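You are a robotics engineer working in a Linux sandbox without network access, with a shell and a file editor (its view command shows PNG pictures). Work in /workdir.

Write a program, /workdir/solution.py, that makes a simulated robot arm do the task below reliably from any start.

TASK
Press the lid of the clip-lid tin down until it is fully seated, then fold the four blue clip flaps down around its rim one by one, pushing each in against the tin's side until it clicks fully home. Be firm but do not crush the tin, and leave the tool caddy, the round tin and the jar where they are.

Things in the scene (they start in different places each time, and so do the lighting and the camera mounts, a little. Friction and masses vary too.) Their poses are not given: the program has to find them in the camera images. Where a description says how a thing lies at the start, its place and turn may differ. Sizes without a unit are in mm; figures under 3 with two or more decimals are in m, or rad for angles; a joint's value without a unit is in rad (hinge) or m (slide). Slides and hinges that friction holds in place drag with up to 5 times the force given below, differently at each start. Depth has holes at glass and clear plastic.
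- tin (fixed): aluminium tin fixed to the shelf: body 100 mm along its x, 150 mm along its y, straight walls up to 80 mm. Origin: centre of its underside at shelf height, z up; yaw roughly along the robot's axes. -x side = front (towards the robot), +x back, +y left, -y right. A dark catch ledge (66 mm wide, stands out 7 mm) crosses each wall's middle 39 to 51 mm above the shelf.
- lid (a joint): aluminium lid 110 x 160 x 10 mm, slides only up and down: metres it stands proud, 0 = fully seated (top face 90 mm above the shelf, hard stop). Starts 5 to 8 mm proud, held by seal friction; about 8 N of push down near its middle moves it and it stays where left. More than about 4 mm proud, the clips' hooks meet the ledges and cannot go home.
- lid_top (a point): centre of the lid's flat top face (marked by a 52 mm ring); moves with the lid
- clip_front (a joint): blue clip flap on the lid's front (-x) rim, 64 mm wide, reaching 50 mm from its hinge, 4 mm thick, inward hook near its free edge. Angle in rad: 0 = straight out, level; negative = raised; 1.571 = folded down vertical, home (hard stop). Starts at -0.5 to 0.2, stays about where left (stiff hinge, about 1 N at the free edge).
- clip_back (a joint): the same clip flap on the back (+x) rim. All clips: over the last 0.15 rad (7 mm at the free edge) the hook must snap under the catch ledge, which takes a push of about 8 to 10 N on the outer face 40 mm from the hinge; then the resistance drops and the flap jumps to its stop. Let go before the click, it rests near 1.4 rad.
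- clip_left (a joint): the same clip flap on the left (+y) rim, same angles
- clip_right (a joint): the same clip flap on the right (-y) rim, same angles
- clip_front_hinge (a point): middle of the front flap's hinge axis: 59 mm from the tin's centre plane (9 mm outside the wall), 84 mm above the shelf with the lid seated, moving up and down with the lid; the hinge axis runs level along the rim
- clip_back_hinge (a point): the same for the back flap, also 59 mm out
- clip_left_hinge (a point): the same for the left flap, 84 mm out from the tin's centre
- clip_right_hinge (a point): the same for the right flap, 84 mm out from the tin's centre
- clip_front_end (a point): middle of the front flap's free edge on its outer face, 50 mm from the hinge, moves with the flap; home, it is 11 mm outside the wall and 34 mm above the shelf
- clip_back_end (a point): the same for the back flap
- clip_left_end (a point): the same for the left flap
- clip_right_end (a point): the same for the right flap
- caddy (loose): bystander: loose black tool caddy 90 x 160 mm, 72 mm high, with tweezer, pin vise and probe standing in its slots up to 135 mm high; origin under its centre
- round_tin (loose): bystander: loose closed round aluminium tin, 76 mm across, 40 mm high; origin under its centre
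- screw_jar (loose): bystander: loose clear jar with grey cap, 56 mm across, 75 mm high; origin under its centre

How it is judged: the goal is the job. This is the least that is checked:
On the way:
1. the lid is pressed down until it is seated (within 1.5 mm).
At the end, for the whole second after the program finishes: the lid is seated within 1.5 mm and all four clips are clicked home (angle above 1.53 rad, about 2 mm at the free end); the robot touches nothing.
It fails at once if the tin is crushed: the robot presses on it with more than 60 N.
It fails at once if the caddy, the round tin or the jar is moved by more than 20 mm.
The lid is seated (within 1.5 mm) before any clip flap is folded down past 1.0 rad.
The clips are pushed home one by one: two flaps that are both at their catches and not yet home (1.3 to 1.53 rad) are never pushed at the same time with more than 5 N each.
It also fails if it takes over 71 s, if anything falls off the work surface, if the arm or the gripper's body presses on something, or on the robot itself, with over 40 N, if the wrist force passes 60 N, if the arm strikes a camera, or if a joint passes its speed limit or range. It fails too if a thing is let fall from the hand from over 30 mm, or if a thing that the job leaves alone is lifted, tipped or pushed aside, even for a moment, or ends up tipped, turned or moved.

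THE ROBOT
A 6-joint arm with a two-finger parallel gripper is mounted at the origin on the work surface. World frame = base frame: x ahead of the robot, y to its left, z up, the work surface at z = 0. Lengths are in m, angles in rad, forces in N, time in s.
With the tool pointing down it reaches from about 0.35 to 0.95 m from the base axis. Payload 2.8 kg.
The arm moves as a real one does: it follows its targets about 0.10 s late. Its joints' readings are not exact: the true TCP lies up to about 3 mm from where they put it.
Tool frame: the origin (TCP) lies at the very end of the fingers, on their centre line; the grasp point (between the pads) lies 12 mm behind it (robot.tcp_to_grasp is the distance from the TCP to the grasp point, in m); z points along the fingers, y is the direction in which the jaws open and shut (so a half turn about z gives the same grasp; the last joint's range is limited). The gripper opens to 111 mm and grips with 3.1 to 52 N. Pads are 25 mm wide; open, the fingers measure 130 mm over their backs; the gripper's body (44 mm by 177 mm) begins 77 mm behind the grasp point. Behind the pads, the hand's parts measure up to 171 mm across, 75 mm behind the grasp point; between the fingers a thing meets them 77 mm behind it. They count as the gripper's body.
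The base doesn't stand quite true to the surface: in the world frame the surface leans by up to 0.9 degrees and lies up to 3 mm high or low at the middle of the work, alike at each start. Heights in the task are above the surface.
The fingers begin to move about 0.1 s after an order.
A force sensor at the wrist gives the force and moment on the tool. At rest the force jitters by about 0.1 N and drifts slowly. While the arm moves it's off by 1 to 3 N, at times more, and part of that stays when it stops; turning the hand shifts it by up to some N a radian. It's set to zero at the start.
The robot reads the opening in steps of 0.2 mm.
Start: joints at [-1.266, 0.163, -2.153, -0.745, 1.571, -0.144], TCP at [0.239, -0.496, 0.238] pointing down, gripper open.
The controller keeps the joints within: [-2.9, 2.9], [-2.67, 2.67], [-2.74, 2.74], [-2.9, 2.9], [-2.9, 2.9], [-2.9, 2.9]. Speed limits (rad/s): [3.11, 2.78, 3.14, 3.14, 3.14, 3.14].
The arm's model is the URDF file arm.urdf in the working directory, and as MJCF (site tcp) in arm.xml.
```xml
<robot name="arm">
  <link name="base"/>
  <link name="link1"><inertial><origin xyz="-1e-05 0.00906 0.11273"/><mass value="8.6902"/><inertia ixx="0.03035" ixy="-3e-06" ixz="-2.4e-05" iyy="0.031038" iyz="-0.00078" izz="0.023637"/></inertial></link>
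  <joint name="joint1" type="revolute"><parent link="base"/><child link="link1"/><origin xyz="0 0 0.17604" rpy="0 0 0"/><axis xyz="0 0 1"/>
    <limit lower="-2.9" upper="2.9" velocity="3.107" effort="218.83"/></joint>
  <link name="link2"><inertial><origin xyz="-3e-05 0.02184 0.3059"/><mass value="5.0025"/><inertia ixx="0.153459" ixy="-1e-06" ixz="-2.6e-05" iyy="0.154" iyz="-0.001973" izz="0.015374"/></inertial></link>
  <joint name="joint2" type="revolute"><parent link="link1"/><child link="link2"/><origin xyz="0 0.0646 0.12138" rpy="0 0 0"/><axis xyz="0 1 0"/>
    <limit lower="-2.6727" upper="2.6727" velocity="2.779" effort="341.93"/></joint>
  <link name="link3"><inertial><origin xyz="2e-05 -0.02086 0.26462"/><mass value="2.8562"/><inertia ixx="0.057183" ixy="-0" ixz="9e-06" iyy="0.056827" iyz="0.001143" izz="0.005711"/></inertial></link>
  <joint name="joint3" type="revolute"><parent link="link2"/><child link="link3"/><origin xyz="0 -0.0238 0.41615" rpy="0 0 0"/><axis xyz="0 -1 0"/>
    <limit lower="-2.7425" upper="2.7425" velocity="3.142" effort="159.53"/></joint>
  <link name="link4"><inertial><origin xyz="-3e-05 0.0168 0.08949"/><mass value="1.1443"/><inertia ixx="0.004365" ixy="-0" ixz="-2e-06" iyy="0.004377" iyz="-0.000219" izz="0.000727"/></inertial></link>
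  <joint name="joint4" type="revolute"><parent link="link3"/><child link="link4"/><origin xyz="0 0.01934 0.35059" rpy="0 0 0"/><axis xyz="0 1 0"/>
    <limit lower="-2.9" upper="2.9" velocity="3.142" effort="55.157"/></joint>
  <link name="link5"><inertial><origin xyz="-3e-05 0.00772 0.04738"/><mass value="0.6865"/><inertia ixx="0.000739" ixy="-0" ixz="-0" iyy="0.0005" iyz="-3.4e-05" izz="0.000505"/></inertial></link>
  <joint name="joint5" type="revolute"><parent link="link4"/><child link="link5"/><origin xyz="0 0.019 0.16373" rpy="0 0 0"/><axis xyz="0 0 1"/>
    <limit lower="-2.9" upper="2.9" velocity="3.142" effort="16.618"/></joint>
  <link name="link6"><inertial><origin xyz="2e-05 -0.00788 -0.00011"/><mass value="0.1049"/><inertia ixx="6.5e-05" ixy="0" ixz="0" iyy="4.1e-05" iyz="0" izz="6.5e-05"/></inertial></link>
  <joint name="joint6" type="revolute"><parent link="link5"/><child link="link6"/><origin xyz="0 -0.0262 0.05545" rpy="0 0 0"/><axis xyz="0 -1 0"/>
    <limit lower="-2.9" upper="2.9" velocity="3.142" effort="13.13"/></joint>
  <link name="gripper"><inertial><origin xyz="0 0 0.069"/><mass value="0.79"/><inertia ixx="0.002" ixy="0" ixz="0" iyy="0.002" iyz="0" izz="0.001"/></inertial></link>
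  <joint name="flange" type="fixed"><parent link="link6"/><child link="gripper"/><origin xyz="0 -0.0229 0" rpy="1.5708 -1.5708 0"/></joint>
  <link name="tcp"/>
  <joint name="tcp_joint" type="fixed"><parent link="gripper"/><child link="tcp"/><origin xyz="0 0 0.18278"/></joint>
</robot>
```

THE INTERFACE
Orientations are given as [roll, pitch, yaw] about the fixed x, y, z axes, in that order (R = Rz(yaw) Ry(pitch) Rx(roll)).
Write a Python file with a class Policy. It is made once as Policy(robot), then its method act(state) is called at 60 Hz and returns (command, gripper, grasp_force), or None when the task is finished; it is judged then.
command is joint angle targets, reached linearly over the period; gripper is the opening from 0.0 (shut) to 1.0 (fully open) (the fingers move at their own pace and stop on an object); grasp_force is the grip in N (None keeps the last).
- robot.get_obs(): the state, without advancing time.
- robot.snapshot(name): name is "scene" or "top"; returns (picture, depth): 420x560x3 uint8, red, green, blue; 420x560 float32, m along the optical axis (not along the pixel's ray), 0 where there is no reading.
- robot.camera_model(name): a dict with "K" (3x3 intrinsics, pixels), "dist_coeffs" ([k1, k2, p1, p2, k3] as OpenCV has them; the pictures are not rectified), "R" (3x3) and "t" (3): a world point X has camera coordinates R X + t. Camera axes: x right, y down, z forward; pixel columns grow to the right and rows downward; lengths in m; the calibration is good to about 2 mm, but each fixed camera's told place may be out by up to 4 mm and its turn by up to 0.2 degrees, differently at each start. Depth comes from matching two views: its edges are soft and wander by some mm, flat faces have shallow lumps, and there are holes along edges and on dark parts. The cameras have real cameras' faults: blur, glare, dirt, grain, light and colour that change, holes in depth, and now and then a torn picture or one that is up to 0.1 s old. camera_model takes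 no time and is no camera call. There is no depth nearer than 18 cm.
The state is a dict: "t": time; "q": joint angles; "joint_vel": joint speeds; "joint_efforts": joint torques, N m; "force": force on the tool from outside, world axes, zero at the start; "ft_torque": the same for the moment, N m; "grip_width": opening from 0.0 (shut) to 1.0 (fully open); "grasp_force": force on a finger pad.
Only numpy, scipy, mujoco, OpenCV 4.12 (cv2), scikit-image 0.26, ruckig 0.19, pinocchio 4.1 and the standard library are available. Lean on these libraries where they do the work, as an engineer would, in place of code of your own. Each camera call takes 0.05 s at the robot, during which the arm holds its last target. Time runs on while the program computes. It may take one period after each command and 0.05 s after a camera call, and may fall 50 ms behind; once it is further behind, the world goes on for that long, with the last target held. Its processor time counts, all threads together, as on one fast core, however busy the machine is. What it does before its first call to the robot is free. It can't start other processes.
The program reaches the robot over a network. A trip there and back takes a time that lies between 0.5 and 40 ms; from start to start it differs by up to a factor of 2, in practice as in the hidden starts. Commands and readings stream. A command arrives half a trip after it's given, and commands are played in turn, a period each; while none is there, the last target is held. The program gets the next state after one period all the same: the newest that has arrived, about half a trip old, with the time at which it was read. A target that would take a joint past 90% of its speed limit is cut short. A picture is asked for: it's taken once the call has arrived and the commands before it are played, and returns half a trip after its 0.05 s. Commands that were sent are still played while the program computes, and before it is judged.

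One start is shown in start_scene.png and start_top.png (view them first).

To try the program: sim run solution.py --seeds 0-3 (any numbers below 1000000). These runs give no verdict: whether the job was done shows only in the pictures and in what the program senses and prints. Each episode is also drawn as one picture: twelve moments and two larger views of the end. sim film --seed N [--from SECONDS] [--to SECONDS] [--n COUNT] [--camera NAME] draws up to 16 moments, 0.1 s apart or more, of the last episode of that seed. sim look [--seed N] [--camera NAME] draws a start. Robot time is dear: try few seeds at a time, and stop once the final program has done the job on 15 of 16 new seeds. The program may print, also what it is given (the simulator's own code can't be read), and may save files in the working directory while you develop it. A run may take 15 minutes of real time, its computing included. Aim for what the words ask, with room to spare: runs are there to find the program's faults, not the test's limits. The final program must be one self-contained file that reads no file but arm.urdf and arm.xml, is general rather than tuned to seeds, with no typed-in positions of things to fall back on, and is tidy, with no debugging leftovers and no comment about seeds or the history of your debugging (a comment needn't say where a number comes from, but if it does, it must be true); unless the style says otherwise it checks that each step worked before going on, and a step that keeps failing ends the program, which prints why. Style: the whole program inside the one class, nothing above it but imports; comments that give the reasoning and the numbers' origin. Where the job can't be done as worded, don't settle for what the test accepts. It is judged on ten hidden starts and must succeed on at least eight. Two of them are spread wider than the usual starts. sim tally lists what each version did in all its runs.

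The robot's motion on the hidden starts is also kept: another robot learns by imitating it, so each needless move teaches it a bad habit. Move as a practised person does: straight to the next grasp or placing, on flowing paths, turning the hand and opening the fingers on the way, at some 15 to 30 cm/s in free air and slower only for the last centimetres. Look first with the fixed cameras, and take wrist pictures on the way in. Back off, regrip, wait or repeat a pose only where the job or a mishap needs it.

View /workdir/start_scene.png

View /workdir/start_top.png

```bash
cd /workdir; ls -la; cat arm.xml; sim --help; sim run --help; nproc
```

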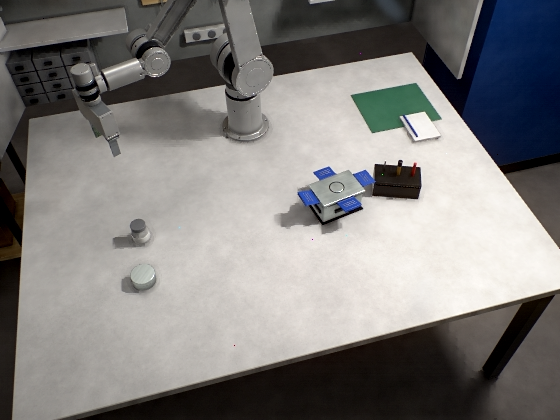

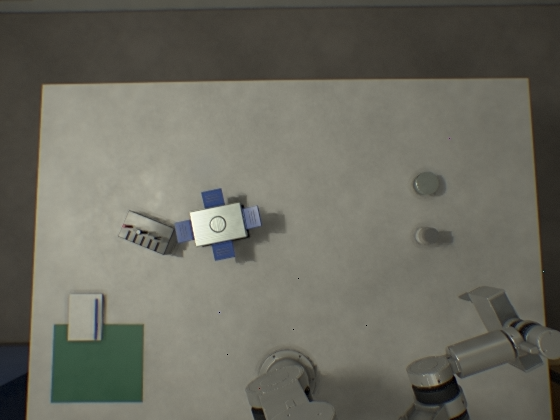

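```text
total 548
drwxr-xr-x  3 agent agent   4096 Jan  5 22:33 .
drwxr-xr-x 23 root  root    4096 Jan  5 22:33 ..
-rw-r--r--  1 agent agent   3052 Jan  1  1970 arm.urdf
-rw-r--r--  1 agent agent   2086 Jan  1  1970 arm.xml
drwxr-xr-x  2 agent agent   4096 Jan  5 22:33 pics
-rw-r--r--  1 agent agent 296382 Jan  1  1970 start_scene.png
-rw-r--r--  1 agent agent 240260 Jan  1  1970 start_top.png
<mujoco model="arm">
  <compiler angle="radian" eulerseq="XYZ"/>
  <worldbody>
    <body name="link1" pos="0 0 0.17604" euler="0 0 0">
      <joint name="joint1" axis="0 0 1" range="-2.9 2.9" armature="6.95"/>
      <inertial pos="-1e-05 0.00906 0.11273" mass="8.6902" fullinertia="0.03035 0.031038 0.023637 -3e-06 -2.4e-05 -0.00078"/>
      <body name="link2" pos="0 0.0646 0.12138" euler="0 0 0">
        <joint name="joint2" axis="0 1 0" range="-2.6727 2.6727" armature="19"/>
        <inertial pos="-3e-05 0.02184 0.3059" mass="5.0025" fullinertia="0.153459 0.154 0.015374 -1e-06 -2.6e-05 -0.001973"/>
        <body name="link3" pos="0 -0.0238 0.41615" euler="0 0 0">
          <joint name="joint3" axis="0 -1 0" range="-2.7425 2.7425" armature="2.46"/>
          <inertial pos="2e-05 -0.02086 0.26462" mass="2.8562" fullinertia="0.057183 0.056827 0.005711 -0 9e-06 0.001143"/>
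          <body name="link4" pos="0 0.01934 0.35059" euler="0 0 0">
            <joint name="joint4" axis="0 1 0" range="-2.9 2.9" armature="0.411"/>
            <inertial pos="-3e-05 0.0168 0.08949" mass="1.1443" fullinertia="0.004365 0.004377 0.000727 -0 -2e-06 -0.000219"/>
            <body name="link5" pos="0 0.019 0.16373" euler="0 0 0">
              <joint name="joint5" axis="0 0 1" range="-2.9 2.9" armature="0.114"/>
              <inertial pos="-3e-05 0.00772 0.04738" mass="0.6865" fullinertia="0.000739 0.0005 0.000505 -0 -0 -3.4e-05"/>
              <body name="link6" pos="0 -0.0262 0.05545" euler="0 0 0">
                <joint name="joint6" axis="0 -1 0" range="-2.9 2.9" armature="0.0932"/>
                <inertial pos="2e-05 -0.00788 -0.00011" mass="0.1049" fullinertia="6.5e-05 4.1e-05 6.5e-05 0 0 0"/>
                <body name="gripper" pos="0 -0.0229 0" euler="1.5708 -1.5708 0">
                  <inertial pos="0 0 0.069" mass="0.79" diaginertia="0.002 0.002 0.001"/>
                  <site name="tcp" pos="0 0 0.18278"/>
                </body>
              </body>
            </body>
          </body>
        </body>
      </body>
    </body>
  </worldbody>
</mujoco>usage: sim [-h] {run,look,film,tally} ...

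positional arguments:
  {run,look,film,tally}

options:
  -h, --help            show this help message and exit
usage: sim run [-h] [--seeds SEEDS] [--film] program

positional arguments:
  program

options:
  -h, --help     show this help message and exit
  --seeds SEEDS
  --film
4
```

```bash
cd /workdir; mkdir -p data; cat > cap.py <<'E'
import numpy as np, pickle, time, os
class Policy:
    def __init__(s, robot):
        d={'obs':robot.get_obs()}
        for n in ('top','scene'):
            d[n+'_m']=robot.camera_model(n)
            d[n]=[robot.snapshot(n) for _ in range(4)]
        tag='%d'%(time.time()*1000)
        print(tag, robot.get_obs(), d['top_m'], d['scene_m'], [a for a in dir(robot) if a[0]!='_'])
        pickle.dump(d,open('/workdir/data/%s.pkl'%tag,'wb'))
    def act(s,st): return None
E
time sim run cap.py --seeds 0-7; ls data pics; sim look --help; sim film --help
```

```text
seed 0: ran (1.83 s)
  peaks (forces smoothed over 0.04 s; joint_speed as a share of its limit): {'wrist_N': 0.02, 'joint_speed': 0.0}
  printed:
    1799188508146 {'t': 0.525, 'q': array([-1.26640719,  0.16308461, -2.15384301, -0.74450778,  1.57079393,
           -0.14440433]), 'joint_vel': array([-1.46831556e-03, -5.64982912e-04, -9.44222086e-04,  2.81930115e-04,
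            8.45177796e-05,  9.99033301e-04]), 'joint_efforts': array([-9.98591020e-02, -3.43210532e+01,  1.65142093e+01, -4.36033149e+00,
           -5.79080911e-03,  1.18170963e-04]), 'force': array([-0.03300058, -0.02964428, -0.13043806]), 'ft_torque': array([ 0.00140983,  0.00476467, -0.0056042 ]), 'grasp_force': 0.0, 'grip_width': 0.9993421052631578} {'K': array([[378.09916667,   0.        , 283.57166667],
           [  0.        , 377.62083333, 209.75083333],
           [  0.        ,   0.        ,   1.        ]]), 'dist_coeffs': array([-0.0562 ,  0.06441,  0.0006 ,  0.00081, -0.02084]), 'R': array([[-0.00594631, -0.99996496,  0.00589211],
           [-0.99248539,  0.00518148, -0.12225343],
           [ 0.12221862, -0.00657479, -0.99248143]]), 't': array([-0.00614642,  0.5604578 ,  1.16400615])} {'K': array([[539.58333333,   0.        , 279.5       ],
           [  0.        , 539.58333333, 209.5       ],
           [  0.        ,   0.        ,   1.        ]]), 'dist_coeffs': array([0., 0., 0., 0., 0.]), 'R': array([[ 0.24456371,  0.96963134,  0.0019105 ],
           [ 0.75172212, -0.18835663, -0.63200921],
           [-0.61245608,  0.15600268, -0.77495852]]), 't': array([-0.14064575, -0.34974649,  2.16106229])} ['IKError', 'camera_model', 'get_obs', 'snapshot', 'tcp_to_grasp']
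seed 1: ran (1.83 s)
  peaks (forces smoothed over 0.04 s; joint_speed as a share of its limit): {'wrist_N': 0.02, 'joint_speed': 0.0}
  printed:
    1799188508308 {'t': 0.525, 'q': array([-1.26640605,  0.16308067, -2.15385221, -0.74448474,  1.57083194,
           -0.14439849]), 'joint_vel': array([-0.00012063, -0.00140342,  0.00032806,  0.00180301,  0.00158521,
            0.00073064]), 'joint_efforts': array([-1.04305781e-01, -3.43212279e+01,  1.64989009e+01, -4.35447160e+00,
           -7.32545695e-03, -7.62809919e-04]), 'force': array([ 0.14525105,  0.02503117, -0.04187892]), 'ft_torque': array([-0.00341679, -0.0003132 , -0.00374845]), 'grasp_force': 0.0, 'grip_width': 0.9993421052631578} {'K': array([[378.09916667,   0.        , 283.57166667],
           [  0.        , 377.62083333, 209.75083333],
           [  0.        ,   0.        ,   1.        ]]), 'dist_coeffs': array([-0.0562 ,  0.06441,  0.0006 ,  0.00081, -0.02084]), 'R': array([[-0.02011671, -0.99979613,  0.00173704],
           [-0.99114214,  0.01971441, -0.1313339 ],
           [ 0.13127288, -0.00436365, -0.99133667]]), 't': array([0.01436139, 0.55872582, 1.18319998])} {'K': array([[539.58333333,   0.        , 279.5       ],
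           [  0.        , 539.58333333, 209.5       ],
           [  0.        ,   0.        ,   1.        ]]), 'dist_coeffs': array([0., 0., 0., 0., 0.]), 'R': array([[ 0.2665577 ,  0.96380681,  0.00483937],
           [ 0.73873217, -0.20107926, -0.64330546],
           [-0.61904908,  0.17505302, -0.76559433]]), 't': array([-0.1611821 , -0.34512845,  2.14061538])} ['IKError', 'camera_model', 'get_obs', 'snapshot', 'tcp_to_grasp']
seed 2: ran (1.86 s)
  peaks (forces smoothed over 0.04 s; joint_speed as a share of its limit): {'wrist_N': 0.02, 'joint_speed': 0.0}
  printed:
    1799188508525 {'t': 0.55, 'q': array([-1.26637335,  0.1630841 , -2.15384441, -0.74450584,  1.57079757,
           -0.14439963]), 'joint_vel': array([ 0.00058614,  0.00202178, -0.00045899,  0.00076521,  0.00040315,
            0.00042982]), 'joint_efforts': array([-9.29605575e-02, -3.43300698e+01,  1.65020810e+01, -4.35076577e+00,
           -1.54931825e-02, -9.84776715e-03]), 'force': array([-0.00471565, -0.07711394,  0.13252346]), 'ft_torque': array([-0.00804158,  0.00870294, -0.00130898]), 'grasp_force': 0.0, 'grip_width': 0.9993421052631578} {'K': array([[378.09916667,   0.        , 283.57166667],
           [  0.        , 377.62083333, 209.75083333],
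           [  0.        ,   0.        ,   1.        ]]), 'dist_coeffs': array([-0.0562 ,  0.06441,  0.0006 ,  0.00081, -0.02084]), 'R': array([[ 0.01463589, -0.99941411,  0.03093898],
           [-0.99192855, -0.01840998, -0.1254545 ],
           [ 0.12595058, -0.02885312, -0.99161684]]), 't': array([-0.01821729,  0.56232744,  1.18823475])} {'K': array([[539.58333333,   0.        , 279.5       ],
           [  0.        , 539.58333333, 209.5       ],
           [  0.        ,   0.        ,   1.        ]]), 'dist_coeffs': array([0., 0., 0., 0., 0.]), 'R': array([[ 0.2495029 ,  0.96822916, -0.01675087],
           [ 0.74680732, -0.20339894, -0.63317272],
           [-0.61646341,  0.14546876, -0.77382925]]), 't': array([-0.13145179, -0.36582148,  2.16543294])} ['IKError', 'camera_model', 'get_obs', 'snapshot', 'tcp_to_grasp']
seed 3: ran (1.81 s)
  peaks (forces smoothed over 0.04 s; joint_speed as a share of its limit): {'wrist_N': 0.02, 'joint_speed': 0.0}
  printed:
    1799188507712 {'t': 0.5, 'q': array([-1.26638502,  0.16308495, -2.15381153, -0.74450564,  1.57078219,
           -0.14441694]), 'joint_vel': array([ 0.00036122,  0.00152927,  0.00097547,  0.00068195,  0.00196114,
           -0.00177124]), 'joint_efforts': array([-9.80869260e-02, -3.42937074e+01,  1.64915049e+01, -4.35136421e+00,
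           -9.48320311e-03, -5.67859388e-03]), 'force': array([-0.00604188, -0.0308922 , -0.11927049]), 'ft_torque': array([0.00354597, 0.00016524, 0.00146392]), 'grasp_force': 0.0, 'grip_width': 0.9993421052631578} {'K': array([[378.09916667,   0.        , 283.57166667],
           [  0.        , 377.62083333, 209.75083333],
           [  0.        ,   0.        ,   1.        ]]), 'dist_coeffs': array([-0.0562 ,  0.06441,  0.0006 ,  0.00081, -0.02084]), 'R': array([[ 0.02332603, -0.99971441, -0.00519579],
           [-0.99504981, -0.02271438, -0.09674671],
           [ 0.09660106,  0.00742679, -0.99529547]]), 't': array([0.00617396, 0.5407956 , 1.2041935 ])} {'K': array([[539.58333333,   0.        , 279.5       ],
           [  0.        , 539.58333333, 209.5       ],
           [  0.        ,   0.        ,   1.        ]]), 'dist_coeffs': array([0., 0., 0., 0., 0.]), 'R': array([[ 0.24834645,  0.96864987, -0.00643958],
           [ 0.7485437 , -0.19612568, -0.63341696],
           [-0.61482222,  0.15248654, -0.77378388]]), 't': array([-0.12855711, -0.36770601,  2.16696715])} ['IKError', 'camera_model', 'get_obs', 'snapshot', 'tcp_to_grasp']
seed 4: ran (1.81 s)
  peaks (forces smoothed over 0.04 s; joint_speed as a share of its limit): {'wrist_N': 0.02, 'joint_speed': 0.0}
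  printed:
    1799188513496 {'t': 0.5, 'q': array([-1.26639104,  0.16309199, -2.15383139, -0.74450483,  1.57081507,
           -0.1443931 ]), 'joint_vel': array([-0.00075935, -0.00098753, -0.00080129,  0.00193012,  0.00059074,
            0.00032402]), 'joint_efforts': array([-8.43431924e-02, -3.42923981e+01,  1.65031428e+01, -4.34501658e+00,
           -6.81897720e-03, -7.00261806e-04]), 'force': array([0.04259312, 0.04047272, 0.16135464]), 'ft_torque': array([-0.00065377, -0.00203428,  0.01128394]), 'grasp_force': 0.0, 'grip_width': 0.9993421052631578} {'K': array([[378.09916667,   0.        , 283.57166667],
           [  0.        , 377.62083333, 209.75083333],
           [  0.        ,   0.        ,   1.        ]]), 'dist_coeffs': array([-0.0562 ,  0.06441,  0.0006 ,  0.00081, -0.02084]), 'R': array([[ 0.01338481, -0.9998589 , -0.01015062],
           [-0.99088444, -0.01190239, -0.13418779],
           [ 0.13404803,  0.01185417, -0.99090393]]), 't': array([0.00306029, 0.5634837 , 1.18576291])} {'K': array([[539.58333333,   0.        , 279.5       ],
           [  0.        , 539.58333333, 209.5       ],
           [  0.        ,   0.        ,   1.        ]]), 'dist_coeffs': array([0., 0., 0., 0., 0.]), 'R': array([[ 0.24989914,  0.96823759, -0.00814802],
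           [ 0.7377655 , -0.19585147, -0.64602188],
           [-0.62709847,  0.15542898, -0.76327541]]), 't': array([-0.1530856 , -0.32653064,  2.16570836])} ['IKError', 'camera_model', 'get_obs', 'snapshot', 'tcp_to_grasp']
seed 5: ran (1.88 s)
  peaks (forces smoothed over 0.04 s; joint_speed as a share of its limit): {'wrist_N': 0.02, 'joint_speed': 0.0}
  printed:
    1799188513375 {'t': 0.575, 'q': array([-1.26638726,  0.16307859, -2.15379772, -0.74448406,  1.57080788,
           -0.14439307]), 'joint_vel': array([ 1.26023480e-03,  1.91816731e-04, -4.49635877e-04, -2.16228845e-03,
           -5.20433010e-04, -6.72496728e-05]), 'joint_efforts': array([-9.75414571e-02, -3.43337371e+01,  1.65033586e+01, -4.34374976e+00,
            1.47211372e-03, -7.03074210e-03]), 'force': array([-0.01694242,  0.11280476, -0.056347  ]), 'ft_torque': array([-0.00166164,  0.00480449, -0.00422367]), 'grasp_force': 0.0, 'grip_width': 0.9993421052631578} {'K': array([[378.09916667,   0.        , 283.57166667],
           [  0.        , 377.62083333, 209.75083333],
           [  0.        ,   0.        ,   1.        ]]), 'dist_coeffs': array([-0.0562 ,  0.06441,  0.0006 ,  0.00081, -0.02084]), 'R': array([[-0.01495802, -0.99967104,  0.02083441],
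           [-0.99300592,  0.01241131, -0.11741038],
           [ 0.11711318, -0.02244492, -0.99286491]]), 't': array([0.00127513, 0.54992727, 1.18156232])} {'K': array([[539.58333333,   0.        , 279.5       ],
           [  0.        , 539.58333333, 209.5       ],
           [  0.        ,   0.        ,   1.        ]]), 'dist_coeffs': array([0., 0., 0., 0., 0.]), 'R': array([[ 0.23806997,  0.97117658,  0.01177916],
           [ 0.75268121, -0.17681694, -0.63419773],
           [-0.61383523,  0.15984939, -0.77308116]]), 't': array([-0.13207538, -0.35992782,  2.15691098])} ['IKError', 'camera_model', 'get_obs', 'snapshot', 'tcp_to_grasp']
seed 6: ran (1.82 s)
  peaks (forces smoothed over 0.04 s; joint_speed as a share of its limit): {'wrist_N': 0.02, 'joint_speed': 0.0}
  printed:
    1799188513304 {'t': 0.5083, 'q': array([-1.26637772,  0.16310671, -2.15380359, -0.74450814,  1.57080353,
           -0.14438774]), 'joint_vel': array([ 0.00075725,  0.00103997, -0.00074004,  0.00317448, -0.0011576 ,
            0.00097779]), 'joint_efforts': array([-9.60704534e-02, -3.43191393e+01,  1.64989693e+01, -4.35785559e+00,
           -3.50771783e-03,  9.98533371e-03]), 'force': array([ 0.0576956 ,  0.03600452, -0.14552002]), 'ft_torque': array([-0.00024939,  0.00310421, -0.00957318]), 'grasp_force': 0.0, 'grip_width': 0.9993421052631578} {'K': array([[378.09916667,   0.        , 283.57166667],
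           [  0.        , 377.62083333, 209.75083333],
           [  0.        ,   0.        ,   1.        ]]), 'dist_coeffs': array([-0.0562 ,  0.06441,  0.0006 ,  0.00081, -0.02084]), 'R': array([[ 0.01189032, -0.99991302,  0.00570676],
           [-0.99437463, -0.0124248 , -0.10518902],
           [ 0.10525077, -0.00442392, -0.99443587]]), 't': array([-0.01777465,  0.5635714 ,  1.18618057])} {'K': array([[539.58333333,   0.        , 279.5       ],
           [  0.        , 539.58333333, 209.5       ],
           [  0.        ,   0.        ,   1.        ]]), 'dist_coeffs': array([0., 0., 0., 0., 0.]), 'R': array([[ 2.57734279e-01,  9.66215812e-01,  2.17008683e-04],
           [ 7.47134997e-01, -1.99152906e-01, -6.34135172e-01],
           [-6.12668212e-01,  1.63600506e-01, -7.73222178e-01]]), 't': array([-0.15350491, -0.34905113,  2.15738095])} ['IKError', 'camera_model', 'get_obs', 'snapshot', 'tcp_to_grasp']
seed 7: ran (1.83 s)
  peaks (forces smoothed over 0.04 s; joint_speed as a share of its limit): {'wrist_N': 0.02, 'joint_speed': 0.0}
  printed:
    1799188513429 {'t': 0.525, 'q': array([-1.26639941,  0.16304834, -2.1538183 , -0.7445051 ,  1.57082445,
           -0.14439784]), 'joint_vel': array([-0.00056802, -0.00072277,  0.00137228,  0.00034091,  0.00101092,
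           -0.00019379]), 'joint_efforts': array([-9.00157716e-02, -3.43259138e+01,  1.65021228e+01, -4.35304647e+00,
           -1.04426274e-02, -1.21665126e-03]), 'force': array([0.02324699, 0.00567828, 0.02141224]), 'ft_torque': array([0.01638987, 0.00457416, 0.00137593]), 'grasp_force': 0.0, 'grip_width': 0.9993421052631578} {'K': array([[378.09916667,   0.        , 283.57166667],
           [  0.        , 377.62083333, 209.75083333],
           [  0.        ,   0.        ,   1.        ]]), 'dist_coeffs': array([-0.0562 ,  0.06441,  0.0006 ,  0.00081, -0.02084]), 'R': array([[ 0.02888734, -0.99954064, -0.00916725],
           [-0.99072838, -0.02741227, -0.13306334],
           [ 0.13275092,  0.0129261 , -0.99106514]]), 't': array([-9.66679053e-05,  5.56139337e-01,  1.16623404e+00])} {'K': array([[539.58333333,   0.        , 279.5       ],
           [  0.        , 539.58333333, 209.5       ],
           [  0.        ,   0.        ,   1.        ]]), 'dist_coeffs': array([0., 0., 0., 0., 0.]), 'R': array([[ 0.27490212,  0.96126933, -0.01975078],
           [ 0.7376581 , -0.22404067, -0.63691938],
           [-0.61667605,  0.16052116, -0.77067737]]), 't': array([-0.14170359, -0.35398008,  2.13379963])} ['IKError', 'camera_model', 'get_obs', 'snapshot', 'tcp_to_grasp']
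8 run
data:
1799188507712.pkl
1799188508146.pkl
1799188508308.pkl
1799188508525.pkl
1799188513304.pkl
1799188513375.pkl
1799188513429.pkl
1799188513496.pkl

pics:
usage: sim look [-h] [--seed SEED] [--camera CAMERA]

options:
  -h, --help       show this help message and exit
  --seed SEED
  --camera CAMERA
usage: sim film [-h] [--seed SEED] [--from START] [--to STOP] [--n N]
                [--camera CAMERA]

options:
  -h, --help       show this help message and exit
  --seed SEED
  --from START
  --to STOP
  --n N
  --camera CAMERA

real	0m10.775s
user	0m0.018s
sys	0m0.008s
```

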